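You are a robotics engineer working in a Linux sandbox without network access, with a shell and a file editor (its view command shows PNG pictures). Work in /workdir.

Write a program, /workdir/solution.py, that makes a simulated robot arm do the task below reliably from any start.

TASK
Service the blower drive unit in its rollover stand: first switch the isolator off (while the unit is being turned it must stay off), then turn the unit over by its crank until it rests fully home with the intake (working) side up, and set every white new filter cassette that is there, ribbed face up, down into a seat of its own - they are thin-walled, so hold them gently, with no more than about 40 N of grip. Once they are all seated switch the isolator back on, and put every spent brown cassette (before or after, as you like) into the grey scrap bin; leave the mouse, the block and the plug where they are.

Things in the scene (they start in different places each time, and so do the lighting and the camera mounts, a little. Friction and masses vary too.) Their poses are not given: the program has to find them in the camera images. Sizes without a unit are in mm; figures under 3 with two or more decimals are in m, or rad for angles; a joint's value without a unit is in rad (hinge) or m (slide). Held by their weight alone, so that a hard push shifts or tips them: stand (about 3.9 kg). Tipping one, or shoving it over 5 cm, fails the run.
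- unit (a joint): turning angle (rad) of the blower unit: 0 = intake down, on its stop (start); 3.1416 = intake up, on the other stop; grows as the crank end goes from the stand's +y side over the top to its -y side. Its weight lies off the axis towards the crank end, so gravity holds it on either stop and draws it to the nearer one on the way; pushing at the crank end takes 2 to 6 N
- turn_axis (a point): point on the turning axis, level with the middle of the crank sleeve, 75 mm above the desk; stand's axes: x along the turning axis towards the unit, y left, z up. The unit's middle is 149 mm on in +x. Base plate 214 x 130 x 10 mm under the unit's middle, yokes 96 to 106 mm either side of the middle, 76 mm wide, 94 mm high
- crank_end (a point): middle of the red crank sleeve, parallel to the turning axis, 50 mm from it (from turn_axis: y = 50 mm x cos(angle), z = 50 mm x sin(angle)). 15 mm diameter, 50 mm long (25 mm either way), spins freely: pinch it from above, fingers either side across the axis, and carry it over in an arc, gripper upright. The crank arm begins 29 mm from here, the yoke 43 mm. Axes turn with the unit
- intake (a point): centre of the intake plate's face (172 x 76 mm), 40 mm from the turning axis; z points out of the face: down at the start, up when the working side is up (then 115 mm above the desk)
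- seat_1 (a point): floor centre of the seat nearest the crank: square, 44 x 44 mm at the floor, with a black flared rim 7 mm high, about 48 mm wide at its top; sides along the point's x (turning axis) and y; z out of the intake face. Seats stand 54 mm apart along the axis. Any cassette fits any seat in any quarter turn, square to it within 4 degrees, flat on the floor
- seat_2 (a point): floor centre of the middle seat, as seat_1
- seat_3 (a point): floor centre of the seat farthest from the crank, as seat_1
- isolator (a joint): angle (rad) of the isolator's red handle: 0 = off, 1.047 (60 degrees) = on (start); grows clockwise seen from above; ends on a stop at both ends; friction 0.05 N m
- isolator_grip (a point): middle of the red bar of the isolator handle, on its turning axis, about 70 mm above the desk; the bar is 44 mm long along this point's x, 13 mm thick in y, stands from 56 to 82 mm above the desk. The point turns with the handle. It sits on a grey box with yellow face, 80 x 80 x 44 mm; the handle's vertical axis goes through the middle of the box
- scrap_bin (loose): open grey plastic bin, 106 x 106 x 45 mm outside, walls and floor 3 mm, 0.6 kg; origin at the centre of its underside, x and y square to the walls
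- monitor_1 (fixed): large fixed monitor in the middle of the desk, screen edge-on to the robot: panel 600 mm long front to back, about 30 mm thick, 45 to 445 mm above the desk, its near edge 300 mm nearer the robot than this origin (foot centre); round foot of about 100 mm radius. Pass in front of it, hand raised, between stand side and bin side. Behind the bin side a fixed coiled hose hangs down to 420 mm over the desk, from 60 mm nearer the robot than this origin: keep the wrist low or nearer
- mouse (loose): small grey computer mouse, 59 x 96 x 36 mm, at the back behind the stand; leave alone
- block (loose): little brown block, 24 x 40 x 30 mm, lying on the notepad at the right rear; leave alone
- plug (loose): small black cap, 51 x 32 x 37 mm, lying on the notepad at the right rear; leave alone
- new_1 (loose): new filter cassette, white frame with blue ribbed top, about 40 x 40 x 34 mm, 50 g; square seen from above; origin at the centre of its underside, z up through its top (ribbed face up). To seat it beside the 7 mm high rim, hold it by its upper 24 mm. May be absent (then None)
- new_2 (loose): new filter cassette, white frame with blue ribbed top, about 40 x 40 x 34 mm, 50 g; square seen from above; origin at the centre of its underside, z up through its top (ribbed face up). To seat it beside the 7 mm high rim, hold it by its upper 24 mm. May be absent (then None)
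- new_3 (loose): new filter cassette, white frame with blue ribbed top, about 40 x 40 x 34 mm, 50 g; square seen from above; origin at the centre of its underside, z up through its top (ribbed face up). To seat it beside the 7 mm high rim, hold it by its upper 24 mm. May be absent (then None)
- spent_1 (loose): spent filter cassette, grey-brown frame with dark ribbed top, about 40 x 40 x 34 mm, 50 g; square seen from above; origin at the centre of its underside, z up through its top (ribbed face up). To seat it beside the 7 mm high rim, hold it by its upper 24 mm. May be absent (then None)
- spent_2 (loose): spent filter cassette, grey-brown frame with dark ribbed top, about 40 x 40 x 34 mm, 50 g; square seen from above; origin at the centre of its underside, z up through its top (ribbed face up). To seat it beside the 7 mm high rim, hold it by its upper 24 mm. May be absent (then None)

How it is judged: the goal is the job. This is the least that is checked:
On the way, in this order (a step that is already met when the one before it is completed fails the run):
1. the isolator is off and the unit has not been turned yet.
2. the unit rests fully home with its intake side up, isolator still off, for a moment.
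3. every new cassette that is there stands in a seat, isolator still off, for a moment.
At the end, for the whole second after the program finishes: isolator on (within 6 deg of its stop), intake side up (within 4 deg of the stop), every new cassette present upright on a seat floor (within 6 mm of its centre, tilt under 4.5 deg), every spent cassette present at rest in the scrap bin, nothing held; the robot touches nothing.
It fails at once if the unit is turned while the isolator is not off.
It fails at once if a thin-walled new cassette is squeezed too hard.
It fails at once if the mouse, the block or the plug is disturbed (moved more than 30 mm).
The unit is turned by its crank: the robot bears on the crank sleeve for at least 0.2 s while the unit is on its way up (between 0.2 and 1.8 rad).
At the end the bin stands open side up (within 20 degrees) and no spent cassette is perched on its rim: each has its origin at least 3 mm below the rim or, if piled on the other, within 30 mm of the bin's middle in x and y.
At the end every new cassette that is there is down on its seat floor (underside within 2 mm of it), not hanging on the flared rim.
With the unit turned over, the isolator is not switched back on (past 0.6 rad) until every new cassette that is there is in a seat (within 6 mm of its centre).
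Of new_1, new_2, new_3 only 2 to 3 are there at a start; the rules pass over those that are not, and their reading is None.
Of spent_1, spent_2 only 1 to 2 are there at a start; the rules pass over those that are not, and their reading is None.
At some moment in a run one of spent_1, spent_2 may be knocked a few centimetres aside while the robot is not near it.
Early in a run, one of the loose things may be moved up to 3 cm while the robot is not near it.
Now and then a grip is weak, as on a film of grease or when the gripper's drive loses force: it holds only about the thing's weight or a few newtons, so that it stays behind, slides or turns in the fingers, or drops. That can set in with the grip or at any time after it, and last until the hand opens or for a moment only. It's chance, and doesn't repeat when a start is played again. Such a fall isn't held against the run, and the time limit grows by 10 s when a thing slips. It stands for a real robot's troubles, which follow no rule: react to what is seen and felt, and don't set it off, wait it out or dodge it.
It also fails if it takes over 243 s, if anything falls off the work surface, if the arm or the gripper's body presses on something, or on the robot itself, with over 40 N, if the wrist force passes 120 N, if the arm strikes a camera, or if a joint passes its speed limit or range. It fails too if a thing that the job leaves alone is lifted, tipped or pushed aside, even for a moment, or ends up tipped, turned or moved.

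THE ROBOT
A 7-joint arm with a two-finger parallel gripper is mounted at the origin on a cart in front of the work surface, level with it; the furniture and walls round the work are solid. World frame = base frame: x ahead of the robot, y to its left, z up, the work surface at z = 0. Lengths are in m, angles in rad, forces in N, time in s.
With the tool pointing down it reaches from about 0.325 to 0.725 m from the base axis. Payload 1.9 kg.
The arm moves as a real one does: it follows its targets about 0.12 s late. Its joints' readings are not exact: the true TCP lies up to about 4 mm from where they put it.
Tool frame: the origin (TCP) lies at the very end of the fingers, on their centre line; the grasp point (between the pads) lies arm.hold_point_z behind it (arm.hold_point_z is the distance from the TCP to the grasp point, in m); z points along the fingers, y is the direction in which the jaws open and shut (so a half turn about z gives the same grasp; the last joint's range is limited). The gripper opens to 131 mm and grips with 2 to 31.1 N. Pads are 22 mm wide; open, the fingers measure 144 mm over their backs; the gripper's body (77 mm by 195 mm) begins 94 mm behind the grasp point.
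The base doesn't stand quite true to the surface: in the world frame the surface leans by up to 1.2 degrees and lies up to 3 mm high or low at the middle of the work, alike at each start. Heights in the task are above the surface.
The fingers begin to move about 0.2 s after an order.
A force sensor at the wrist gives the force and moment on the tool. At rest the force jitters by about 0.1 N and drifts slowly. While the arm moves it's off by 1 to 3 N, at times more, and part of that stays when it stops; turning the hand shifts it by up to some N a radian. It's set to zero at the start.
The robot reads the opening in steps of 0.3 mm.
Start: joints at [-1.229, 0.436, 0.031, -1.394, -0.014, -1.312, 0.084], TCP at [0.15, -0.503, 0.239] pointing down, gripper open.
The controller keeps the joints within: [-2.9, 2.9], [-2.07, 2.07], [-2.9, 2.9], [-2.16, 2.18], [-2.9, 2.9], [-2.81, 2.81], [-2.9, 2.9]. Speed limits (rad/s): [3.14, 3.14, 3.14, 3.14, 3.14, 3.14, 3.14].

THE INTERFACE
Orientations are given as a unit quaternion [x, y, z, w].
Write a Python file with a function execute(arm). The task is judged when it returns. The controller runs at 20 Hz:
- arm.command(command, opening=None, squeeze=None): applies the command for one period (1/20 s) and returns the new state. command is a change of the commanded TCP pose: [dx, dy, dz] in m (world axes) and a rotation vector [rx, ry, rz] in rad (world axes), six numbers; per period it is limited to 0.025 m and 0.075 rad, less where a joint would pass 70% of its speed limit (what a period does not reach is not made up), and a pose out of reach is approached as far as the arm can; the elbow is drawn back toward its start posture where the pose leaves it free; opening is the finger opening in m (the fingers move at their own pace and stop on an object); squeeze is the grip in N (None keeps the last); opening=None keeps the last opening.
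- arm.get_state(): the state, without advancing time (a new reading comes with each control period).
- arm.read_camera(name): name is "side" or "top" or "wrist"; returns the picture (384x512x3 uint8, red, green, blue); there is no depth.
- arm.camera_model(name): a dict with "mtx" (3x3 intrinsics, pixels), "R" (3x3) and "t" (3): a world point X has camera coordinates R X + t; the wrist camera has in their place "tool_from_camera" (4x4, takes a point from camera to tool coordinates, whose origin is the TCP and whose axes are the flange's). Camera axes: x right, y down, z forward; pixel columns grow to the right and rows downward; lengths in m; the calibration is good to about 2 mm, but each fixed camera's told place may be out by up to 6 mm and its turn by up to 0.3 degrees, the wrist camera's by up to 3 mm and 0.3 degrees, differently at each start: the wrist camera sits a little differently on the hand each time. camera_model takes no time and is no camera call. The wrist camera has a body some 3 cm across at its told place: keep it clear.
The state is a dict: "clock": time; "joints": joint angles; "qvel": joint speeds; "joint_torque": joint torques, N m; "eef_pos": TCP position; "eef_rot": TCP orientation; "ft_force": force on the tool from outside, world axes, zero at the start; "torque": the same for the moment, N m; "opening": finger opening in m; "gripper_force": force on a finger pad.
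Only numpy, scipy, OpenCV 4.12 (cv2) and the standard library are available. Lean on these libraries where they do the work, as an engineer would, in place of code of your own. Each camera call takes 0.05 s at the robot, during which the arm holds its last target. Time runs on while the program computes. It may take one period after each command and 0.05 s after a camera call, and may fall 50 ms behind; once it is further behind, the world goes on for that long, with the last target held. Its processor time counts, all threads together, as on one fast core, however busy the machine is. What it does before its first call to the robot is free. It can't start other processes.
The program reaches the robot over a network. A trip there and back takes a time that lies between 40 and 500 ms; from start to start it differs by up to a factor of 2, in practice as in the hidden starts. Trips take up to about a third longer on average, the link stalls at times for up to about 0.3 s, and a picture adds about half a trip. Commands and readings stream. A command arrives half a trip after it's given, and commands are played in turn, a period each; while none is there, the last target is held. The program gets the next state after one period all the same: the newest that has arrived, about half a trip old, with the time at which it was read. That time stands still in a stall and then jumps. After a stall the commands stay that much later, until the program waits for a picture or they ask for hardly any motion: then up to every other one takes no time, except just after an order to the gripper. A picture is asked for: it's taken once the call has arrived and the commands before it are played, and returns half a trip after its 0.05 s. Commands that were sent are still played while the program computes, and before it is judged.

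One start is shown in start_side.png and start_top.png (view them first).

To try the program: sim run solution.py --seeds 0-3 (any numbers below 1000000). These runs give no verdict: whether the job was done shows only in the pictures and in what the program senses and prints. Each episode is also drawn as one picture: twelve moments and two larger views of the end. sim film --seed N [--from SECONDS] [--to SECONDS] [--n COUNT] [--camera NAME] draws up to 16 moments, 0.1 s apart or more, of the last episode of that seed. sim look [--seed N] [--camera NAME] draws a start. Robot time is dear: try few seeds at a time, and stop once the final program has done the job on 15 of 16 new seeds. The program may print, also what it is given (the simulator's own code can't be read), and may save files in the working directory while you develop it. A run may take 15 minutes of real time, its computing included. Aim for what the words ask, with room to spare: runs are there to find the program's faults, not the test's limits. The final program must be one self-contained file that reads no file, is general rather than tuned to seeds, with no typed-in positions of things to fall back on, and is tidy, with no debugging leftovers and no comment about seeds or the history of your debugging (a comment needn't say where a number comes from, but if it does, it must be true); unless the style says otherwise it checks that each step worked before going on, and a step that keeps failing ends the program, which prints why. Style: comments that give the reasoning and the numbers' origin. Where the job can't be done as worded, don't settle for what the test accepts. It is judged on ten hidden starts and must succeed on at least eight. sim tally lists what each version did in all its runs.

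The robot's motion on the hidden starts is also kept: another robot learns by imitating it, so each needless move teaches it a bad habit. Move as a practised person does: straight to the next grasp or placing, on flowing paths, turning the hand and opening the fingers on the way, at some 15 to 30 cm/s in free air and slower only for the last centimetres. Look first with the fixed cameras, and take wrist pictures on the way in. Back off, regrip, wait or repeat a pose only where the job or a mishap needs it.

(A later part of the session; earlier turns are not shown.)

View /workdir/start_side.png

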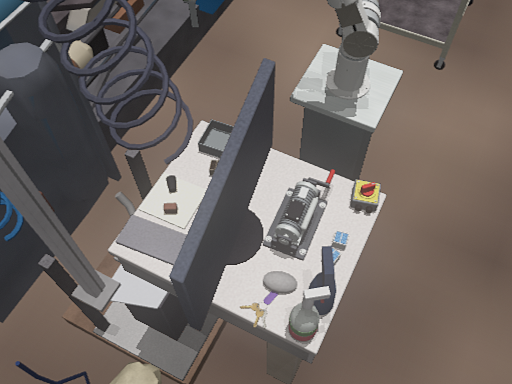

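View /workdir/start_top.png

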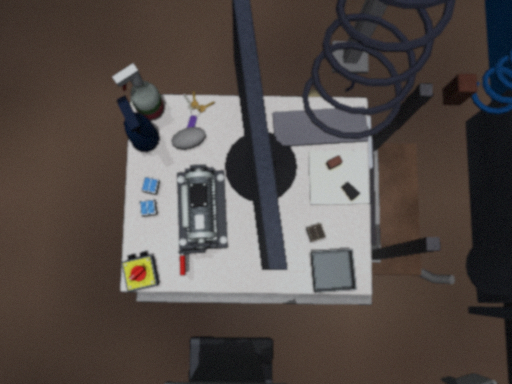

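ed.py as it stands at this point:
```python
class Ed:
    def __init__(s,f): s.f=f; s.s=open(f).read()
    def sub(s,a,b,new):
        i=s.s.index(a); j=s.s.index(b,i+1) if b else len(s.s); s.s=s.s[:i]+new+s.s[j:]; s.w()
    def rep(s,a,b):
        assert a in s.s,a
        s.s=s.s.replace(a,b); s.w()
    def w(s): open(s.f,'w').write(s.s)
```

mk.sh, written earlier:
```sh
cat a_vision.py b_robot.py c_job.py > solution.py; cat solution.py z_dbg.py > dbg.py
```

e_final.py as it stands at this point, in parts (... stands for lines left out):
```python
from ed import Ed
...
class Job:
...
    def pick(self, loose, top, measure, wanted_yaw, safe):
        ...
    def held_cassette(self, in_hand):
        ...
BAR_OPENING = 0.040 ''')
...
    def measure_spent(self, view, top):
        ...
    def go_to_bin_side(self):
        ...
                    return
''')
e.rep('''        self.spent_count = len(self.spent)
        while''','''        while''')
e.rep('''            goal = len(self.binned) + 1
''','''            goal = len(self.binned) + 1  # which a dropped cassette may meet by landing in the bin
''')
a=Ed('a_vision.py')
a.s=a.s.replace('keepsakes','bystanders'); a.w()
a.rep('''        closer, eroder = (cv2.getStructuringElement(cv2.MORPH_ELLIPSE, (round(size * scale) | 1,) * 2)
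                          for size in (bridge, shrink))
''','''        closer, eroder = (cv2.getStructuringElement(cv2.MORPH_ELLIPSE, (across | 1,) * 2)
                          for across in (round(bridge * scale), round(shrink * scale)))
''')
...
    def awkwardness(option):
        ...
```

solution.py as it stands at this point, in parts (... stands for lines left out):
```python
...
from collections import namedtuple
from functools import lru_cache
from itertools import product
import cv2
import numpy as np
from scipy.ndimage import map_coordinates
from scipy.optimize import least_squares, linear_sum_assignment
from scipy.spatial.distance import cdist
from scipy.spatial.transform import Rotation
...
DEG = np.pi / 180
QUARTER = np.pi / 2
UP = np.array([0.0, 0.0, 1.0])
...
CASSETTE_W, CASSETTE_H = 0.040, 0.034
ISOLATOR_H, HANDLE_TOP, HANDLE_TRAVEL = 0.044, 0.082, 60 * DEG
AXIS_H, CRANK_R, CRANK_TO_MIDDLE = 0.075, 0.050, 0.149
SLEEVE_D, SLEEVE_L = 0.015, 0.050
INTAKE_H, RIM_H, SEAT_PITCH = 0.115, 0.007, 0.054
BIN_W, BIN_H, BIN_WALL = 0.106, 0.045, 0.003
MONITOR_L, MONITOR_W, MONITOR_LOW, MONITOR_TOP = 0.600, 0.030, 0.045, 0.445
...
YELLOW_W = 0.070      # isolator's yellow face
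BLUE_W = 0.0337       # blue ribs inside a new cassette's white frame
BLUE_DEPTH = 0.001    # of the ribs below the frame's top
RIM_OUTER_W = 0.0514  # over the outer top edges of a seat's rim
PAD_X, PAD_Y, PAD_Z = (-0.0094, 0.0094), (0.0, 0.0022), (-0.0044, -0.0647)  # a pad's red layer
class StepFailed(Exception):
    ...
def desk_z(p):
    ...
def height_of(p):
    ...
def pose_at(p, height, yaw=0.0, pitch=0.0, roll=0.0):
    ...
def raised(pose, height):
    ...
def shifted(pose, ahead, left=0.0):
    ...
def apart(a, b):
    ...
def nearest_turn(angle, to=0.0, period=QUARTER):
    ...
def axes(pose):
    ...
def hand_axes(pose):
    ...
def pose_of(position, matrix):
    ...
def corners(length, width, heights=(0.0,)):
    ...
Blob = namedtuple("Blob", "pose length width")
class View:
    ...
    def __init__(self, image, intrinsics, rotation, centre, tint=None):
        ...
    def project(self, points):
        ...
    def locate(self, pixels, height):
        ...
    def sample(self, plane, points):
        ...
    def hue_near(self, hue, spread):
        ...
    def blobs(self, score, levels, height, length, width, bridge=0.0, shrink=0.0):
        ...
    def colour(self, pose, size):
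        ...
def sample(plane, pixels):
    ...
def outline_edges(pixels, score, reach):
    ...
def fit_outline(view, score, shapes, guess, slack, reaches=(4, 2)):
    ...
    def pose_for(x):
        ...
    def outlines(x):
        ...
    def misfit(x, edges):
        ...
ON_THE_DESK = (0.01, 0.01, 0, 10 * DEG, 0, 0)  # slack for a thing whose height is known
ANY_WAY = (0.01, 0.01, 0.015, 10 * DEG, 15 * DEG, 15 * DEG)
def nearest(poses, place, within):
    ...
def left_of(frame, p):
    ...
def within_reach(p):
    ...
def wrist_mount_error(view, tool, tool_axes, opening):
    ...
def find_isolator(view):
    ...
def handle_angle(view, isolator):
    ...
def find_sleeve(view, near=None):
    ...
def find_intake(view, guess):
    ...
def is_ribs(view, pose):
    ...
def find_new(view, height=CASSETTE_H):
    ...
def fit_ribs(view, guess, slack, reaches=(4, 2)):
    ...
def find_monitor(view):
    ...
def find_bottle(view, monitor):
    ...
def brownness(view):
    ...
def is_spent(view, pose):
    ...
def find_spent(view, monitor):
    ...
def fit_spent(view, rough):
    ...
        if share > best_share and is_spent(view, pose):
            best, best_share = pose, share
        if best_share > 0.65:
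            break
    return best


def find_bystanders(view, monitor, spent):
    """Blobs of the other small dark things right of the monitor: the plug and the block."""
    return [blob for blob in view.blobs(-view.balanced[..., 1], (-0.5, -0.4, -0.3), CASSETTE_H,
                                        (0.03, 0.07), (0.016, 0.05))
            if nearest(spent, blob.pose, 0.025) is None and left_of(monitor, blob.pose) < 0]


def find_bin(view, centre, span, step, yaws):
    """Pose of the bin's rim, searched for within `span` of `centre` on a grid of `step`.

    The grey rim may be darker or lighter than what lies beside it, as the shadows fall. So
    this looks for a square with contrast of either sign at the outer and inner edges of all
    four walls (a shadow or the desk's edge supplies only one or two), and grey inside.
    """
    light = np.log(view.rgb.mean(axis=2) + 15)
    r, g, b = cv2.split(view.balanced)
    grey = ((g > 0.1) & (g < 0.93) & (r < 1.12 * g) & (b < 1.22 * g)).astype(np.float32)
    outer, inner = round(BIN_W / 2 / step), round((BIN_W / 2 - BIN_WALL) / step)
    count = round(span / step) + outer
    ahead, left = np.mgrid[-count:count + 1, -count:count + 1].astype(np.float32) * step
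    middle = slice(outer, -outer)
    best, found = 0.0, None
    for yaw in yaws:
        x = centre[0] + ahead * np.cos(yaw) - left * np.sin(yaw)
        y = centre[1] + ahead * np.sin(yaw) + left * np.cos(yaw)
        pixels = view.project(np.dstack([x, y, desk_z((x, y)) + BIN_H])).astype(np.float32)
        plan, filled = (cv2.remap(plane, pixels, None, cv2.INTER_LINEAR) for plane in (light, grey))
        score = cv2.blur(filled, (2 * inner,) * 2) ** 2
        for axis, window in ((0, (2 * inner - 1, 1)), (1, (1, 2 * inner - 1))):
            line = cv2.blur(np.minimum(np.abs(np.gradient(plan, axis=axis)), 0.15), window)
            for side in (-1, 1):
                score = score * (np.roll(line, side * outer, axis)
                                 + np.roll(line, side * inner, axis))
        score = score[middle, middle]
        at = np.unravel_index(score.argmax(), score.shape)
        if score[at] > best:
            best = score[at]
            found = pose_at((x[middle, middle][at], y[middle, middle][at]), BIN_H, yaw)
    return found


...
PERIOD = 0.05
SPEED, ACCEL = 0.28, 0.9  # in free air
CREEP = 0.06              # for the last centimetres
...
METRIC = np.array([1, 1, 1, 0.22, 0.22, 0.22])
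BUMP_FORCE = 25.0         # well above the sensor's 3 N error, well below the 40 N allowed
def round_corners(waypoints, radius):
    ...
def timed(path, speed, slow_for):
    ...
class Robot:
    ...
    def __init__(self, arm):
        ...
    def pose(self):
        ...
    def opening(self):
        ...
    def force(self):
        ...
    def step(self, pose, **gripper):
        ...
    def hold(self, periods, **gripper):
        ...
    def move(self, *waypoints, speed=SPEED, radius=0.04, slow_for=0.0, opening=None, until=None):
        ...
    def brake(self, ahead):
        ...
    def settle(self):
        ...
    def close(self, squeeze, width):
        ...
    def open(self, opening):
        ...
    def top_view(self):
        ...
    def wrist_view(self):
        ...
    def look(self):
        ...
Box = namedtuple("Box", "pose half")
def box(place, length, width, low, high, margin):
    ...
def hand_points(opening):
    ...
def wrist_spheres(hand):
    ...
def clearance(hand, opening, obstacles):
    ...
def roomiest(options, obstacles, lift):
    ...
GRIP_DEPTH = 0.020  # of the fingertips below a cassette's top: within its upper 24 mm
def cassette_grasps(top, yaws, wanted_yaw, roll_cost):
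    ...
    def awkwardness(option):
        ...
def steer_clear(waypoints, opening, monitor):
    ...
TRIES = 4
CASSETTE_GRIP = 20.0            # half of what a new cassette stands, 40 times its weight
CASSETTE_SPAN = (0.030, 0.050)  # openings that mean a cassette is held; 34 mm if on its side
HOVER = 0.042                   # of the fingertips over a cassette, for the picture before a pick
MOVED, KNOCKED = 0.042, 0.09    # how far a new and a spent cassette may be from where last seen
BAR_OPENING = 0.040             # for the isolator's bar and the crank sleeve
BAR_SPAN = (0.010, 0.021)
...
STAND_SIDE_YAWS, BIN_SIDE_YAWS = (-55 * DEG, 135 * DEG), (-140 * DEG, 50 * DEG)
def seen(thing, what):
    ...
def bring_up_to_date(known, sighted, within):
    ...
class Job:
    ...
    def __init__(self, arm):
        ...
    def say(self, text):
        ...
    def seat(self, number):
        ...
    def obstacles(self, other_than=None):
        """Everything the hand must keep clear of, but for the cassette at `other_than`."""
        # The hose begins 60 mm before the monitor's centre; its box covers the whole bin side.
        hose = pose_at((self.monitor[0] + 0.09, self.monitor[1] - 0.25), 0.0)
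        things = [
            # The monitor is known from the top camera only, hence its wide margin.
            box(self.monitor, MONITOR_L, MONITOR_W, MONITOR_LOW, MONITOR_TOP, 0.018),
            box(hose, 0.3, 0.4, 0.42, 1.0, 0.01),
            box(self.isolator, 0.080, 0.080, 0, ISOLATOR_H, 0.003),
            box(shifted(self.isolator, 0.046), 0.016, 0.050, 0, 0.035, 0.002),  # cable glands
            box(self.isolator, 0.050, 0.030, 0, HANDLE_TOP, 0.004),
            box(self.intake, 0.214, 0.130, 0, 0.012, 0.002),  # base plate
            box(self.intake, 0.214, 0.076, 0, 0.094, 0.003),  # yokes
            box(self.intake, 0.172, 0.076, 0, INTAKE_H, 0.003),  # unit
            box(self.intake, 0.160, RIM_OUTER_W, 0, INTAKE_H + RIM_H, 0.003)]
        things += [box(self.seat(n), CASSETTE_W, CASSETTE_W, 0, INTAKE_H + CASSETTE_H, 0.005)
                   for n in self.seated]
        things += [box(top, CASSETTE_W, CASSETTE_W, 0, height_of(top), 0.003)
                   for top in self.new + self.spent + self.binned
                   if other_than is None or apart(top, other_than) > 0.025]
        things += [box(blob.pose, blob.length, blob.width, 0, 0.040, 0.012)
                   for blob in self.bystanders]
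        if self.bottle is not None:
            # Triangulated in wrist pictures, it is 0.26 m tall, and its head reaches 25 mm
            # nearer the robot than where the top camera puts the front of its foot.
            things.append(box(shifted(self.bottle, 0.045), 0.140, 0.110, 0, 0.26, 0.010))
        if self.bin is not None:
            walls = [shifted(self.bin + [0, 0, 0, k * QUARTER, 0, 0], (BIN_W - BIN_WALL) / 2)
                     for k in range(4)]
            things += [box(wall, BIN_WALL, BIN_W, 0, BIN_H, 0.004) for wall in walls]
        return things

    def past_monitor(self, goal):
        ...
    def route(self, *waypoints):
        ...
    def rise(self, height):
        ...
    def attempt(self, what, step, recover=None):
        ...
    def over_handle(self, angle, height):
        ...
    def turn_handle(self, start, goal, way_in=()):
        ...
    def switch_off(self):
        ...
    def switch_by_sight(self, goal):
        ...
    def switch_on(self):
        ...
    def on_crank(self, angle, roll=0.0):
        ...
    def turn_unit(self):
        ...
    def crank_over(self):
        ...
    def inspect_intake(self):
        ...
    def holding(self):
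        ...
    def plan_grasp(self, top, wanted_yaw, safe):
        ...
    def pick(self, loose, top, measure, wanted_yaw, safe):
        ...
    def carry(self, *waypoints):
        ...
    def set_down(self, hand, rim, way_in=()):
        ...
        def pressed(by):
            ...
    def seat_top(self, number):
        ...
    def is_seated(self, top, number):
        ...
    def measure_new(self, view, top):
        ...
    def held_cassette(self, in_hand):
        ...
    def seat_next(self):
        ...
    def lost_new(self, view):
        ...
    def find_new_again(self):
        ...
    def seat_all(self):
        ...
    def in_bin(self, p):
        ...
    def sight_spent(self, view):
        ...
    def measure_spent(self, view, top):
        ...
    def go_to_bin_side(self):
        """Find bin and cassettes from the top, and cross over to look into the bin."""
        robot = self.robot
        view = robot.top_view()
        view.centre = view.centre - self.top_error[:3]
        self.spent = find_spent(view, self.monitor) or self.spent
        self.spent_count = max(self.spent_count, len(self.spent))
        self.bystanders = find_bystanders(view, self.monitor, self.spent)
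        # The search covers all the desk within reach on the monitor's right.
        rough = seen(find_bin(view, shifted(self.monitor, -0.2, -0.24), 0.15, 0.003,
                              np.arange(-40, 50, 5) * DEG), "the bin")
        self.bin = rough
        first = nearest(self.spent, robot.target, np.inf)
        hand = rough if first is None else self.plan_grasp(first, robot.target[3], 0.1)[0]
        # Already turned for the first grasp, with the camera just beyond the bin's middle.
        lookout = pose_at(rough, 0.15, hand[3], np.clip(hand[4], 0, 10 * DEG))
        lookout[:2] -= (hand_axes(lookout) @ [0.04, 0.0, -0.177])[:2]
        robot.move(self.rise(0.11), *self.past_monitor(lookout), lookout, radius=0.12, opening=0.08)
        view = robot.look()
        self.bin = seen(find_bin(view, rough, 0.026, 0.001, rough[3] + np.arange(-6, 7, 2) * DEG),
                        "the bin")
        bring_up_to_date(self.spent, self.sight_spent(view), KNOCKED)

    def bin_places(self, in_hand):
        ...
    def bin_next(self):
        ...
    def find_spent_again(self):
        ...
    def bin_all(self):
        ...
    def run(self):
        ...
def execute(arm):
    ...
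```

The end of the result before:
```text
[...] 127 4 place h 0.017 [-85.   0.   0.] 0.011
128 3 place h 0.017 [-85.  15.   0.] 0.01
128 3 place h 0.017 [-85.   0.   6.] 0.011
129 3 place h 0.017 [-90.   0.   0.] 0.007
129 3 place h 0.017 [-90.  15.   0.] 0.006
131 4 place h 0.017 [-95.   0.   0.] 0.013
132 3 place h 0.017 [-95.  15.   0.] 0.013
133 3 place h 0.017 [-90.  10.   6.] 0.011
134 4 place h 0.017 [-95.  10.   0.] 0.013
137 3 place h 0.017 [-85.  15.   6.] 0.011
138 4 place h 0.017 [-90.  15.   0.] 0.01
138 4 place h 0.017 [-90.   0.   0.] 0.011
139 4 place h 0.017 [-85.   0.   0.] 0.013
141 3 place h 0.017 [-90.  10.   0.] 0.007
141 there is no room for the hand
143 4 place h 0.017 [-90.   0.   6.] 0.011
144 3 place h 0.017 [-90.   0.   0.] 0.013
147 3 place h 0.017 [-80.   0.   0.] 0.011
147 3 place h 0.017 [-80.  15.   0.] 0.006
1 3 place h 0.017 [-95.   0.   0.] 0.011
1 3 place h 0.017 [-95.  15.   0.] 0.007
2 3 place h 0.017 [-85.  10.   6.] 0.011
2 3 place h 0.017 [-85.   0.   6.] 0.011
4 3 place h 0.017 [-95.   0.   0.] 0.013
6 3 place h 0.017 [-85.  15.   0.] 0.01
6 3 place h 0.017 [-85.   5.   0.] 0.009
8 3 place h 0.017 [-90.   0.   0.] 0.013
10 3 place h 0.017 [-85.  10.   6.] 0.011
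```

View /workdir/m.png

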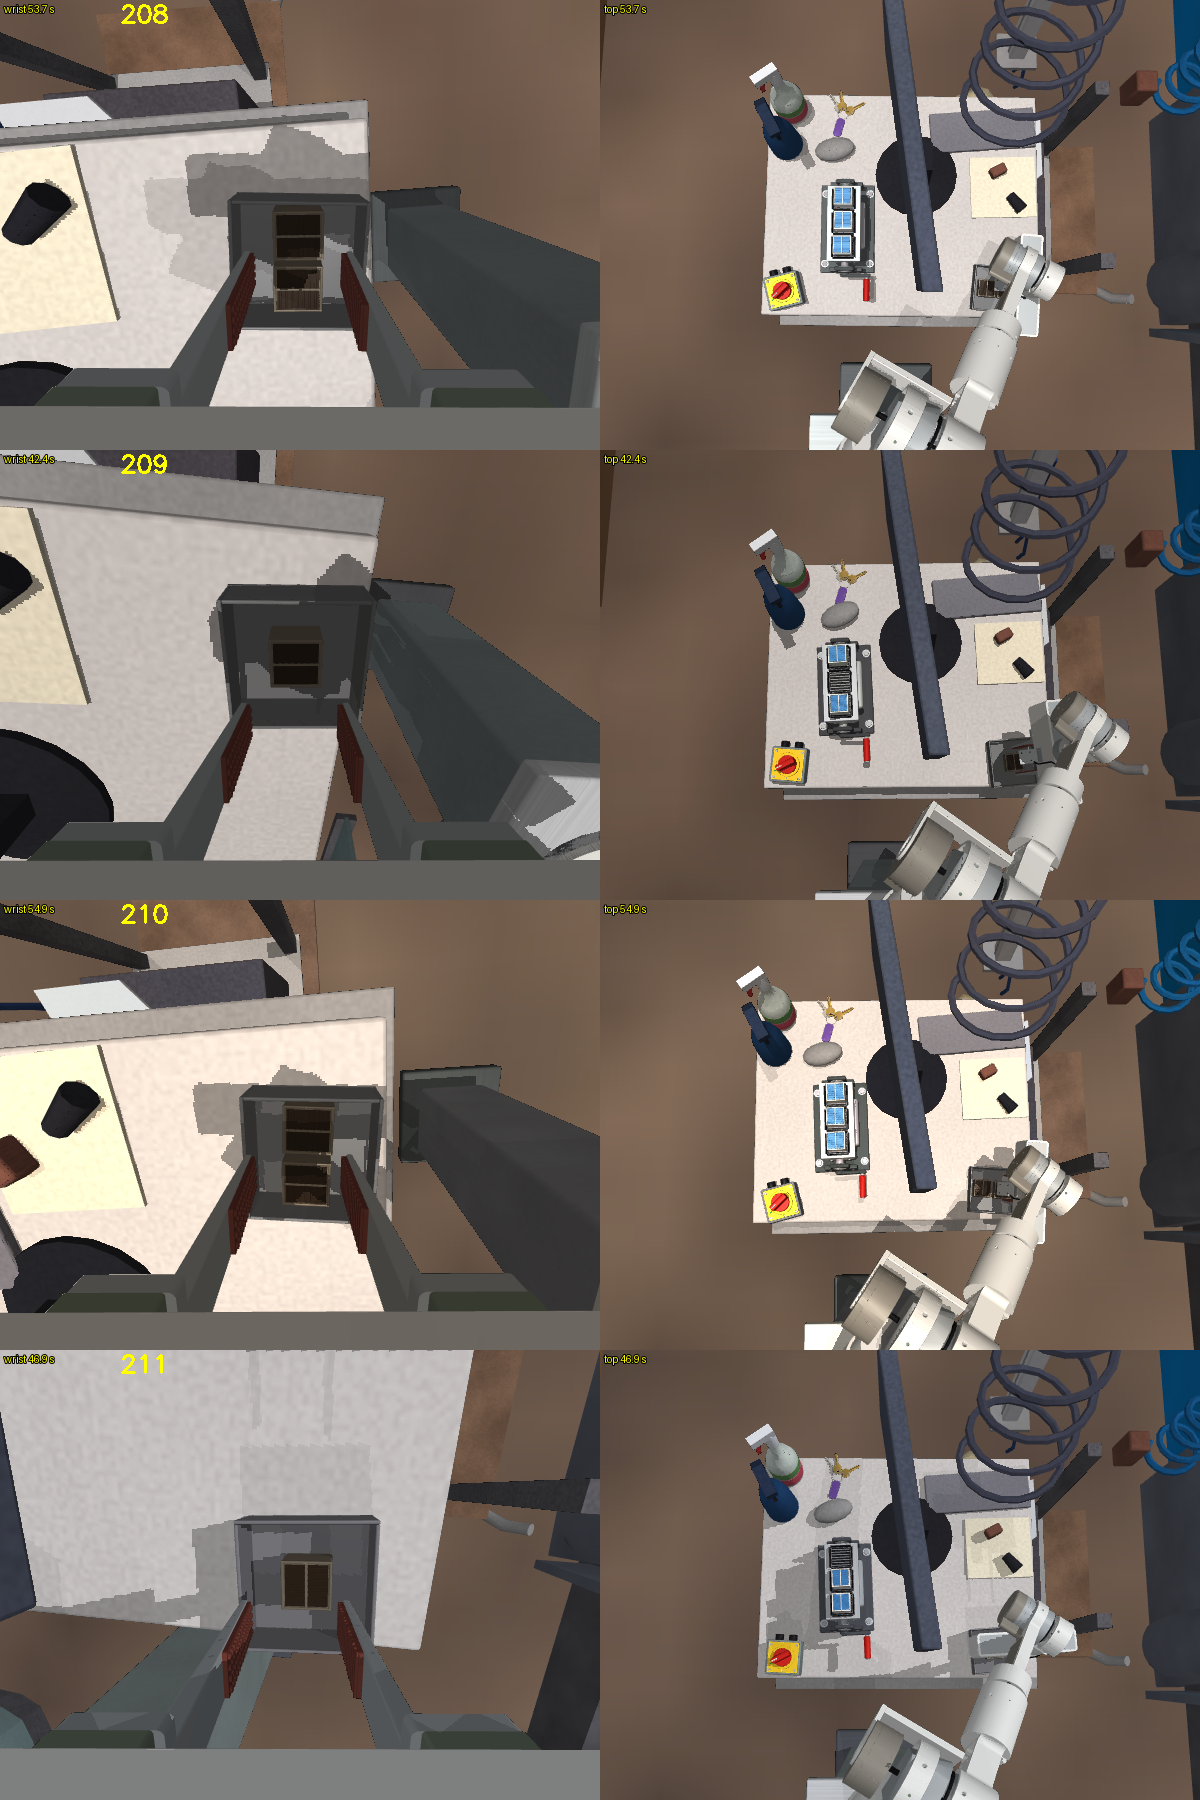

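```bash
cd /workdir && python3 - <<'EOF'
from ed import Ed
a=Ed('a_vision.py')
a.sub('def find_bystanders(','def find_bin(','''def find_bystanders(view, monitor, spent, scrap_bin):
    """Blobs of the other small dark things right of the monitor: the plug and the block.

    Shadows in and round the bin can look the same, so blobs there are left out.
    """
    blobs = view.blobs(-view.balanced[..., 1], (-0.5, -0.4, -0.3), CASSETTE_H,
                       (0.03, 0.07), (0.016, 0.05))
    return [blob for blob in blobs if left_of(monitor, blob.pose) < 0
            and nearest(spent, blob.pose, 0.025) is None and apart(blob.pose, scrap_bin) > BIN_W]


''')
e=Ed('c_job.py')
e.sub('''        self.bystanders = find_bystanders(''','''        first = nearest(self.spent''','''        # The search covers 0.3 m square of the desk, right of the monitor's near half.
        rough = seen(find_bin(view, shifted(self.monitor, -0.2, -0.24), 0.15, 0.003,
                              np.arange(-40, 50, 5) * DEG), "the bin")
        self.bin = rough
        self.bystanders = find_bystanders(view, self.monitor, self.spent, rough)
''')
e.sub('''        things += [box(top, CASSETTE_W, CASSETTE_W, 0, height_of(top), 0.003)''','''        if self.bottle is not None:''','''        loose = [box(top, CASSETTE_W, CASSETTE_W, 0, height_of(top), 0.003)
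                 for top in self.new + self.spent + self.binned]
        loose += [box(blob.pose, blob.length, blob.width, 0, 0.040, 0.012)
                  for blob in self.bystanders]
        things += [thing for thing in loose
                   if other_than is None or apart(thing.pose, other_than) > 0.025]
''')
EOF
sh mk.sh; python3 t16.py | awk '$4!="h" || $5>0.02 || $2<2'; echo checked; awk 'length>100' solution.py; md5sum solution.py; sed -n '/^# -* the job/,$p' solution.py
```

```text
checked
d378d74d2d4cdade14f6891eabed0755  solution.py
# ------------------------------------------------------------------ the job

TRIES = 4
CASSETTE_GRIP = 20.0            # half of what a new cassette stands, 40 times its weight
CASSETTE_SPAN = (0.030, 0.050)  # openings that mean a cassette is held; 34 mm if on its side
HOVER = 0.042                   # of the fingertips over a cassette, for the picture before a pick
MOVED, KNOCKED = 0.042, 0.09    # how far a new and a spent cassette may be from where last seen
BAR_OPENING = 0.040             # for the isolator's bar and the crank sleeve
BAR_SPAN = (0.010, 0.021)
# Yaws of the hand at a cassette, on each side of the monitor: the camera never faces it.
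STAND_SIDE_YAWS, BIN_SIDE_YAWS = (-55 * DEG, 135 * DEG), (-140 * DEG, 50 * DEG)


def seen(thing, what):
    if thing is None:
        raise StepFailed(f"cannot see {what}")
    return thing


def bring_up_to_date(known, sighted, within):
    """Replace poses in `known` by their sightings, nearest pairs first: one may have been moved.

    Returns the indices of those that were sighted.
    """
    if not known or not sighted:
        return []
    distance = cdist(np.array(known)[:, :2], np.array(sighted)[:, :2])
    # The square root favours one long move over two short ones.
    pairs = [(i, j) for i, j in zip(*linear_sum_assignment(np.sqrt(distance)))
             if distance[i, j] < within]
    for i, j in pairs:
        known[i] = sighted[j]
    return [i for i, _ in pairs]


class Job:
    """What is known about the scene, and the steps of the job."""

    def __init__(self, arm):
        self.robot = Robot(arm)
        view = self.robot.top_view()
        self.monitor = seen(find_monitor(view), "the monitor")
        self.isolator = seen(find_isolator(view), "the isolator")
        self.sleeve = seen(find_sleeve(view), "the crank")
        self.bottle = find_bottle(view, self.monitor)
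        self.new = find_new(view)
        self.spent = find_spent(view, self.monitor)
        # There are at least two new ones and a spent one; any not seen yet are searched for.
        self.new_count, self.spent_count = max(len(self.new), 2), max(len(self.spent), 1)
        self.intake = raised(shifted(self.sleeve, CRANK_TO_MIDDLE, -CRANK_R), INTAKE_H)
        self.seated = set()  # seat numbers: -1 nearest the crank, 0, 1 farthest
        self.binned, self.bystanders, self.bin = [], [], None
        self.top_error = np.zeros(6)

    def say(self, text):
        print(f"{self.robot.state['clock']:5.1f} s  {text}")

    def seat(self, number):
        return shifted(self.intake, number * SEAT_PITCH)

    def obstacles(self, other_than=None):
        """Everything the hand must keep clear of, but for the cassette at `other_than`."""
        # The hose begins 60 mm before the monitor's centre; its box covers the whole bin side.
        hose = pose_at((self.monitor[0] + 0.09, self.monitor[1] - 0.25), 0.0)
        things = [
            # The monitor is known from the top camera only, hence its wide margin.
            box(self.monitor, MONITOR_L, MONITOR_W, MONITOR_LOW, MONITOR_TOP, 0.018),
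            box(hose, 0.3, 0.4, 0.42, 1.0, 0.01),
            box(self.isolator, 0.080, 0.080, 0, ISOLATOR_H, 0.003),
            box(shifted(self.isolator, 0.046), 0.016, 0.050, 0, 0.035, 0.002),  # cable glands
            box(self.isolator, 0.050, 0.030, 0, HANDLE_TOP, 0.004),
            box(self.intake, 0.214, 0.130, 0, 0.012, 0.002),  # base plate
            box(self.intake, 0.214, 0.076, 0, 0.094, 0.003),  # yokes
            box(self.intake, 0.172, 0.076, 0, INTAKE_H, 0.003),  # unit
            box(self.intake, 0.160, RIM_OUTER_W, 0, INTAKE_H + RIM_H, 0.003)]
        things += [box(self.seat(n), CASSETTE_W, CASSETTE_W, 0, INTAKE_H + CASSETTE_H, 0.005)
                   for n in self.seated]
        loose = [box(top, CASSETTE_W, CASSETTE_W, 0, height_of(top), 0.003)
                 for top in self.new + self.spent + self.binned]
        loose += [box(blob.pose, blob.length, blob.width, 0, 0.040, 0.012)
                  for blob in self.bystanders]
        things += [thing for thing in loose
                   if other_than is None or apart(thing.pose, other_than) > 0.025]
        if self.bottle is not None:
            # Triangulated in wrist pictures, it is 0.26 m tall, and its head reaches 25 mm
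            # nearer the robot than where the top camera puts the front of its foot.
            things.append(box(shifted(self.bottle, 0.045), 0.140, 0.110, 0, 0.26, 0.010))
        if self.bin is not None:
            walls = [shifted(self.bin + [0, 0, 0, k * QUARTER, 0, 0], (BIN_W - BIN_WALL) / 2)
                     for k in range(4)]
            things += [box(wall, BIN_WALL, BIN_W, 0, BIN_H, 0.004) for wall in walls]
        return things

    def past_monitor(self, goal):
        """Waypoints round the monitor's near edge, from the hand's side to that of `goal`.

        The hand is up to 0.10 m wide of the TCP, whichever way it is turned, so it passes
        0.125 m before the edge. That close to the base, the elbow stays within its range
        only with the hand raised to 0.25 m.
        """
        start, edge = self.robot.target, shifted(self.monitor, -MONITOR_L / 2)
        way = np.sign(goal[1] - start[1])
        return [pose_at((edge[0] - 0.125, edge[1] + way * side), 0.25,
                        *(start[3:] + share * (goal[3:] - start[3:])))
                for side, share in ((-0.10, 0.35), (0.10, 0.65))]

    def route(self, *waypoints):
        """The waypoints of a move on one side of the monitor, bent round it where need be."""
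        return steer_clear([self.robot.target, *waypoints], 0.062, self.obstacles()[0])[1:]

    def rise(self, height):
        """The waypoint straight above the hand, at least `height` above the desk."""
        hand = self.robot.target
        return raised(hand, max(height, height_of(hand)))

    def attempt(self, what, step, recover=None):
        """Run `step` until it gets through. After a mishap, let go and `recover`."""
        for tries_left in reversed(range(TRIES)):
            try:
                return step()
            except StepFailed as trouble:
                self.say(f"{what}: {trouble}")
                if self.robot.opening < 0.05:
                    self.robot.open(max(self.robot.opening + 0.012, BAR_OPENING))
                if not tries_left:
                    raise StepFailed(f"{what} failed {TRIES} times, last because {trouble}")
            if recover is not None:
                recover()

    # -------------------------------------------------------------- isolator

    def over_handle(self, angle, height):
        return pose_at(self.isolator, height, self.isolator[3] - angle)

    def turn_handle(self, start, goal, way_in=()):
        """Pinch the bar at angle `start` and turn it onto its stop at `goal`."""
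        robot = self.robot
        robot.move(*way_in, self.over_handle(start, 0.062), slow_for=0.015, opening=BAR_OPENING)
        if not robot.close(15.0, BAR_SPAN):
            raise StepFailed("the fingers missed the bar")
        before = robot.state["torque"][2]
        # Three degrees past the stop the pads give a little, and the stop is felt as several
        # times the handle's friction of 0.05 N m.
        way = 1 if goal else -1
        robot.move(self.over_handle(goal + way * 3 * DEG, 0.062), slow_for=0.02)
        robot.settle()
        felt = way * (robot.state["torque"][2] - before)
        robot.open(BAR_OPENING)
        view = robot.wrist_view()
        face = find_isolator(view)
        angle = handle_angle(view, self.isolator if face is None else face)
        # The line reads to about 4 degrees; if the stop was felt too, less certainty will do.
        tolerance = (10 if felt > 0.12 else 3) * DEG
        if not (felt > 0.12 if angle is None else way * (goal - angle) < tolerance):
            raise StepFailed("the handle is not on its stop")
        self.say(f"isolator {'on' if goal else 'off'}")

    def switch_off(self):
        hover = self.over_handle(HANDLE_TRAVEL, 0.12)
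        self.robot.move(*self.past_monitor(hover), hover, radius=0.12, opening=BAR_OPENING)
        rough = self.isolator
        self.attempt("switching off", lambda: self.switch_by_sight(0.0))
        # The isolator has now been seen by both cameras, which tells the top one's error.
        self.top_error[:2] = (rough - self.isolator)[:2]
        for pose in (self.monitor, self.sleeve, self.intake, self.bottle, *self.new, *self.spent):
            if pose is not None:
                pose -= self.top_error

    def switch_by_sight(self, goal):
        self.robot.move(self.rise(0.12), opening=BAR_OPENING)
        view = self.robot.look()
        self.isolator = seen(find_isolator(view), "the isolator")
        angle = seen(handle_angle(view, self.isolator), "the line on the isolator's handle")
        # On a stop the box tells the angle better than the line does.
        stop = min((0.0, HANDLE_TRAVEL), key=lambda end: abs(end - angle))
        self.turn_handle(stop if abs(stop - angle) < 10 * DEG else angle, goal)

    def switch_on(self):
        try:
            # The box is fixed and the handle is where it was left, so no picture is needed.
            self.turn_handle(0.0, HANDLE_TRAVEL, [self.rise(0.17), self.over_handle(0.0, 0.17)])
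        except StepFailed as trouble:
            self.say(f"switching on: {trouble}")
            self.robot.open(BAR_OPENING)
            self.attempt("switching on", lambda: self.switch_by_sight(HANDLE_TRAVEL))

    # -------------------------------------------------------------- crank

    def on_crank(self, angle, roll=0.0):
        """Hand pose that has the sleeve 15 mm up between the pads at a crank angle."""
        hand = shifted(self.sleeve, 0.0, CRANK_R * (np.cos(angle) - 1))
        hand[2] += CRANK_R * np.sin(angle)
        hand[5] = roll
        hand[:3] += 0.015 * hand_axes(hand)[:, 2]
        return hand

    def turn_unit(self):
        """Crank the unit over, unless it has already dropped onto the far stop after a slip."""
        robot = self.robot
        hover = pose_at(self.sleeve, 0.11, self.sleeve[3])
        robot.move(self.rise(0.11), hover, opening=BAR_OPENING)
        sleeve = find_sleeve(robot.look(), self.sleeve)
        if sleeve is not None:
            self.sleeve = sleeve
            self.crank_over()
        self.inspect_intake()

    def crank_over(self):
        robot = self.robot
        # At the far stop the hand's housing comes near the monitor. The sleeve spins freely,
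        # so the hand can lean away by as little as it takes.
        leaning = [(self.on_crank(np.pi, -lean * DEG), BAR_OPENING) for lean in range(0, 21, 2)]
        roll = roomiest(leaning, self.obstacles()[:1], 0.14)[0][5]
        robot.move(self.on_crank(0.0), slow_for=0.015)
        # Lifting the sleeve takes up to 6 N of friction, shared by two pads.
        if not robot.close(16.0, BAR_SPAN):
            raise StepFailed("the fingers missed the crank")
        arc = [self.on_crank(share * np.pi, share * roll) for share in np.linspace(0, 1, 25)[1:]]
        if not robot.move(*arc, speed=0.09, slow_for=0.012,
                          until=lambda: robot.opening < BAR_SPAN[0]):
            # Gravity takes the unit to one stop or the other; the next picture shows which.
            raise StepFailed("the crank slipped out of the fingers")
        robot.open(BAR_OPENING)

    def inspect_intake(self):
        """From above the seats, check that the unit is home and measure where they are."""
        guess = raised(shifted(self.sleeve, CRANK_TO_MIDDLE, -CRANK_R), INTAKE_H)
        # From 45 mm short of the middle seat, the camera sees all three between the fingers.
        self.robot.move(self.rise(0.15), raised(shifted(guess, -0.045), 0.17), opening=0.075)
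        self.intake = seen(find_intake(self.robot.look(), guess), "the intake side lying face up")
        self.say("intake side up")

    # -------------------------------------------------------------- cassettes

    def holding(self):
        return CASSETTE_SPAN[0] < self.robot.opening < CASSETTE_SPAN[1]

    def plan_grasp(self, top, wanted_yaw, safe):
        # A new cassette must come up square to go into its seat; a spent one need not.
        new = left_of(self.monitor, top) > 0
        yaws, roll_cost = (STAND_SIDE_YAWS, 5) if new else (BIN_SIDE_YAWS, 2)
        grasps = cassette_grasps(top, yaws, wanted_yaw, roll_cost)
        return roomiest(grasps, self.obstacles(top), safe)

    def pick(self, loose, top, measure, wanted_yaw, safe):
        """Go to the cassette thought to be at `top`, measure it on the way in and grip it.

        `loose` is the list that `top` is taken out of. `safe` is the height from which the
        fingertips clear everything on the way. Returns the place of the cassette's top in
        the hand's axes.
        """
        robot = self.robot
        loose[:] = [pose for pose in loose if pose is not top]
        hand, opening = self.plan_grasp(top, wanted_yaw, safe)
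        hover = raised(hand, height_of(top) + HOVER)
        over = [self.rise(safe), raised(hand, max(safe, height_of(hover)))]
        if apart(hand, robot.target) < 0.03:
            over = []
        robot.move(*self.route(*over, hover), radius=0.06, opening=opening)
        top = seen(measure(robot.look(), top), "the cassette where it was")
        hand, opening = self.plan_grasp(top, hand[3], safe)
        # Be in line before the fingertips pass its top, even if it has been moved.
        above = raised(hand, height_of(hand) + GRIP_DEPTH + 0.010)
        robot.move(*self.route(above), hand, radius=0.01, slow_for=GRIP_DEPTH + 0.004,
                   opening=opening)
        if not robot.close(CASSETTE_GRIP, CASSETTE_SPAN):
            raise StepFailed("the fingers did not close on the cassette")
        ahead, _, up = (top - hand)[:3] @ axes(hand)
        return np.array([ahead, 0.0, up])  # the jaws centre it between them

    def carry(self, *waypoints):
        if not self.robot.move(*waypoints, until=lambda: not self.holding()):
            raise StepFailed("the cassette slipped out of the fingers")

    def set_down(self, hand, rim, way_in=()):
        """Lower the held cassette to `hand`, slowly past a `rim`, until it is felt to stand.

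        Returns how far above `hand` that was. The arm gives about 1 mm for 5 N, so the last
        millimetres are slow enough for the late force reading to stop it below 10 N.
        """
        robot = self.robot
        free = [robot.force[2]]

        def pressed(by):
            """The sensor's zero wanders as the arm moves, so it is taken on the way down."""
            if robot.pose[2] > hand[2] + rim + 0.010:
                free.append(robot.force[2])
            return robot.force[2] - np.median(free[-9:]) > by or not self.holding()

        in_line, just_short = (hand + np.r_[gap * UP, 0, 0, 0] for gap in (rim + 0.008, 0.0005))
        # While the arm moves the sensor is out by up to 3 N.
        if robot.move(*way_in, in_line, just_short, slow_for=rim + 0.008,
                      until=lambda: pressed(7)):
            for _ in range(14):
                if pressed(2.5):
                    break
                robot.step(robot.target - np.r_[0.0003 * UP, 0, 0, 0])
        if not self.holding():
            raise StepFailed("the cassette slipped out of the fingers")
        return robot.pose[2] - hand[2]

    # -------------------------------------------------------------- new cassettes

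    def seat_top(self, number):
        return raised(self.seat(number), INTAKE_H + CASSETTE_H)

    def is_seated(self, top, number):
        """A cassette with one edge on the rim leans 9 degrees and stands 3.5 mm high."""
        off = top - self.seat_top(number)
        return apart(off, (0, 0)) < 0.0055 and off[2] < 0.0025 and np.hypot(*off[4:]) < 4.5 * DEG

    def measure_new(self, view, top):
        """Pose of the new cassette near `top`, or None. Its neighbours are updated too."""
        known = [top, *self.new]
        if height_of(top) > CASSETTE_H + 0.003:  # it has fallen onto something
            rough = nearest(find_new(view, height_of(top)), top, MOVED)
            return None if rough is None else fit_ribs(view, rough, ANY_WAY)
        sighted = bring_up_to_date(known, find_new(view), MOVED)
        self.new[:] = known[1:]
        return fit_ribs(view, known[0], ON_THE_DESK) if 0 in sighted else None

    def held_cassette(self, in_hand):
        """Pose of the top of the new cassette in the fingers, from a wrist picture.

        Seeing cassette and seat with the same camera cancels what is left of its error. If
        it can't be made out, the pick's measurement stands: the set-down goes by feel, and
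        is checked afterwards.
        """
        view, hand = self.robot.look(), self.robot.pose
        expected = np.r_[hand[:3] + axes(hand) @ in_hand, hand[3], 0, 0]
        rough = nearest(find_new(view, height_of(expected)), expected, 0.03)
        guess = expected if rough is None else np.r_[rough[:3], expected[3:]]
        held = fit_ribs(view, guess, ANY_WAY, (7, 4, 2))
        if held is None:
            self.say("cannot make out the cassette in the fingers")
            return expected
        if abs(held[2] - expected[2]) > 0.003 or np.hypot(*held[4:]) > 4 * DEG:
            self.say("the cassette has shifted in the fingers")
            return held
        # Height and tilt are known better from the pick than from one small square.
        level = fit_ribs(view, np.r_[held[:2], expected[2:]], (0.004, 0.004, 0, 0, 0, 0), (3, 2))
        return held if level is None else level

    def seat_next(self):
        """Seat one new cassette.

        The farthest goes first, so that the hand's housing need not come down beside one
        that is already seated; but one that has fallen on the intake goes before all.
        """
        robot = self.robot
        top = seen(max(self.new, key=lambda pose: pose[0] + 10 * height_of(pose), default=None),
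                   "another new cassette")
        free = sorted({-1, 0, 1} - self.seated)
        if height_of(top) < INTAKE_H:
            free = free[len(self.new) - 1:]  # leave nearer seats for the others
        number = min(free, key=lambda n: apart(self.seat(n), top))
        seat = self.seat_top(number)
        in_hand = self.pick(self.new, top, self.measure_new, seat[3],
                            max(height_of(top), height_of(seat)) + 0.015)

        # The jaws close across the row of seats, where no neighbour is in their way.
        place = np.r_[seat[:4], robot.target[4:]]
        place[:3] -= axes(place) @ in_hand
        lift = height_of(place) + (CASSETTE_H if self.seated else RIM_H) + 0.014
        self.carry(self.rise(lift), raised(place, lift))

        held = self.held_cassette(in_hand)
        turn, hand = axes(seat) @ axes(held).T, robot.pose
        place = pose_of(seat[:3] + turn @ (hand - held)[:3], turn @ axes(hand))
        if np.abs(place[4:]).max() > 35 * DEG:
            # Too far for the hand to lean; let go on one edge, the cassette topples flat.
            place = np.r_[seat[:3] + (hand - held)[:3], hand[3:]]
        self.set_down(place, RIM_H)
        robot.open(0.062)
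        standing = fit_ribs(robot.wrist_view(), seat,
                            (0.004, 0.004, 0.004, 4 * DEG, 6 * DEG, 6 * DEG))
        if standing is None or not self.is_seated(standing, number):
            raise StepFailed("the cassette is not down in its seat")
        self.seated.add(number)
        self.say(f"new cassette {len(self.seated)} of {self.new_count} seated")

    def lost_new(self, view):
        """Pose of a blue top in the picture that is none of the cassettes accounted for."""
        known = self.new + [self.seat_top(n) for n in self.seated]
        for height in (CASSETTE_H, INTAKE_H + CASSETTE_H + RIM_H / 2):
            for rough in find_new(view, height):
                top = fit_ribs(view, rough, ANY_WAY, (5, 3, 2))
                if top is None:
                    continue
                if height_of(top) < CASSETTE_H + 0.008 and np.hypot(*top[4:]) < 8 * DEG:
                    top = fit_ribs(view, raised(rough, CASSETTE_H), ON_THE_DESK)
                if top is not None and nearest(known, top, 0.028) is None:
                    return top
        return None

    def find_new_again(self):
        """After a mishap, find the cassette: from where the hand is, then from higher up."""
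        if len(self.new) + len(self.seated) == self.new_count:
            return
        robot = self.robot
        here = self.rise(min(height_of(robot.target) + 0.04, 0.17))
        first, *others = (raised(shifted(self.intake, *offset), 0.20)
                          for offset in ((-0.02, 0.10), (-0.045, 0.0), (0.04, 0.13), (-0.12, 0.10)))
        for way in [here], [self.rise(0.18), first], *([pose] for pose in others):
            robot.move(*way, opening=0.09)
            top = self.lost_new(robot.look())
            if top is not None:
                break
        else:
            raise StepFailed("a new cassette is lost, or no longer lies ribbed face up")
        for number in {-1, 0, 1} - self.seated:
            if self.is_seated(top, number) and height_of(top) > INTAKE_H:
                self.seated.add(number)
                self.say("the cassette is down in a seat after all")
                return
        self.new.append(top)

    def seat_all(self):
        while len(self.seated) < self.new_count:
            goal = len(self.seated) + 1  # which a dropped cassette may meet by landing in a seat
            self.attempt("seating", lambda: len(self.seated) >= goal or self.seat_next(),
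                         self.find_new_again)

    # -------------------------------------------------------------- spent cassettes

    def in_bin(self, p):
        return np.abs((p - self.bin)[:3] @ axes(self.bin))[:2].max() < BIN_W / 2 - 0.012

    def sight_spent(self, view):
        """Poses of the spent cassettes on the desk in a wrist picture."""
        tops = [fit_spent(view, rough) for rough in find_spent(view, self.monitor)
                if not self.in_bin(rough)]
        return [top for top in tops if top is not None]

    def measure_spent(self, view, top):
        """Pose of the spent cassette near `top`, or None. The other one is updated too."""
        known = [top, *self.spent]
        sighted = bring_up_to_date(known, self.sight_spent(view), KNOCKED)
        self.spent[:] = known[1:]
        return known[0] if 0 in sighted else None

    def go_to_bin_side(self):
        """Find bin and cassettes from the top, and cross over to look into the bin."""
        robot = self.robot
        view = robot.top_view()
        view.centre = view.centre - self.top_error[:3]
        self.spent = find_spent(view, self.monitor) or self.spent
        self.spent_count = max(self.spent_count, len(self.spent))
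        # The search covers 0.3 m square of the desk, right of the monitor's near half.
        rough = seen(find_bin(view, shifted(self.monitor, -0.2, -0.24), 0.15, 0.003,
                              np.arange(-40, 50, 5) * DEG), "the bin")
        self.bin = rough
        self.bystanders = find_bystanders(view, self.monitor, self.spent, rough)
        first = nearest(self.spent, robot.target, np.inf)
        hand = rough if first is None else self.plan_grasp(first, robot.target[3], 0.1)[0]
        # Already turned for the first grasp, with the camera just beyond the bin's middle.
        lookout = pose_at(rough, 0.15, hand[3], np.clip(hand[4], 0, 10 * DEG))
        lookout[:2] -= (hand_axes(lookout) @ [0.04, 0.0, -0.177])[:2]
        robot.move(self.rise(0.11), *self.past_monitor(lookout), lookout, radius=0.12, opening=0.08)
        view = robot.look()
        self.bin = seen(find_bin(view, rough, 0.026, 0.001, rough[3] + np.arange(-6, 7, 2) * DEG),
                        "the bin")
        bring_up_to_date(self.spent, self.sight_spent(view), KNOCKED)

    def bin_places(self, in_hand):
        """Hand poses that stand the held cassette on the bin's floor, least turning first.

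        Two go side by side, 23 mm either side of the middle, along the hand's x axis so
        that the fingers stay off the first one.
        """
        hand, places = self.robot.target, []
        sides = (-1, 1) if self.spent_count > 1 else (0,)
        # A leaning hand may not get down between the walls, or so near the base. Then it
        # lets go higher, or straightens up with the cassette askew in the fingers.
        for quarter, side, drop, lean in product((0, -1, 1), sides, (0, 0.01, 0.02), (1, 0.5, 0)):
            yaw = nearest_turn(self.bin[3], hand[3]) + quarter * QUARTER
            askew = (1 - lean) * np.abs(hand[4:]).sum() * CASSETTE_W / 2  # its corner dips so far
            middle = pose_at(self.bin, BIN_WALL + CASSETTE_H + drop + askew, yaw)
            top = shifted(middle, side * 0.023)
            place = np.r_[top[:4], lean * hand[4:]]
            place[:3] -= axes(place) @ in_hand
            vacant = nearest(self.binned, top, CASSETTE_W) is None
            if vacant and BIN_SIDE_YAWS[0] < yaw < BIN_SIDE_YAWS[1]:
                places.append((0.02 * abs(yaw - hand[3]) + drop + 10 * askew, place))
        return [(place, 0.050) for _, place in sorted(places, key=lambda entry: entry[0])]

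    def bin_next(self):
        """Stand the nearest spent cassette in the bin."""
        robot = self.robot
        top = seen(nearest(self.spent, robot.target, np.inf), "another spent cassette")
        lift = BIN_H + CASSETTE_H - GRIP_DEPTH + 0.018  # its underside clears the rim by 18 mm
        in_hand = self.pick(self.spent, top, self.measure_spent,
                            nearest_turn(self.bin[3], robot.target[3]), lift)
        place = roomiest(self.bin_places(in_hand), self.obstacles(), lift)[0]
        short = self.set_down(place, 0.0, self.route(self.rise(lift), raised(place, lift)))
        robot.open(0.050)
        if short > 0.008:
            raise StepFailed("the cassette did not go down into the bin")
        self.binned.append(pose_at(place[:3] + axes(place) @ in_hand, BIN_WALL + CASSETTE_H,
                                   place[3]))
        self.say(f"spent cassette {len(self.binned)} of {self.spent_count} in the bin")

    def find_spent_again(self):
        """After a mishap, find the cassette: from where the hand is, then from higher up."""
        if len(self.spent) + len(self.binned) == self.spent_count:
            return
        robot = self.robot
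        lookouts = [pose_at(self.bin[:2] + [ahead, left], 0.14, -QUARTER)
                    for ahead, left in ((0.08, 0.0), (0.0, 0.02), (0.12, -0.05))]
        for way in [self.rise(0.11)] + lookouts:
            robot.move(*self.route(way), opening=0.10)
            view = robot.look()
            for rough in find_spent(view, self.monitor):
                if nearest(self.spent + self.binned, rough, 0.025) is not None:
                    continue
                if self.in_bin(rough):
                    self.binned.append(rough)
                    self.say("the cassette is in the bin after all")
                    return
                top = fit_spent(view, rough)
                if top is not None:
                    self.spent.append(top)
                    return
        raise StepFailed("a spent cassette is lost")

    def bin_all(self):
        self.go_to_bin_side()
        while len(self.binned) < self.spent_count:
            goal = len(self.binned) + 1  # which a dropped cassette may meet by landing in the bin
            self.attempt("binning", lambda: len(self.binned) >= goal or self.bin_next(),
                         self.find_spent_again)

    def run(self):
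        self.switch_off()
        self.attempt("turning the unit", self.turn_unit, lambda: self.robot.move(self.rise(0.15)))
        self.seat_all()
        self.switch_on()
        self.bin_all()
        self.robot.move(self.rise(0.10))
        self.say("done")


def execute(arm):
    try:
        Job(arm).run()
    except StepFailed as trouble:
        print(f"Stopped: {trouble}")
```

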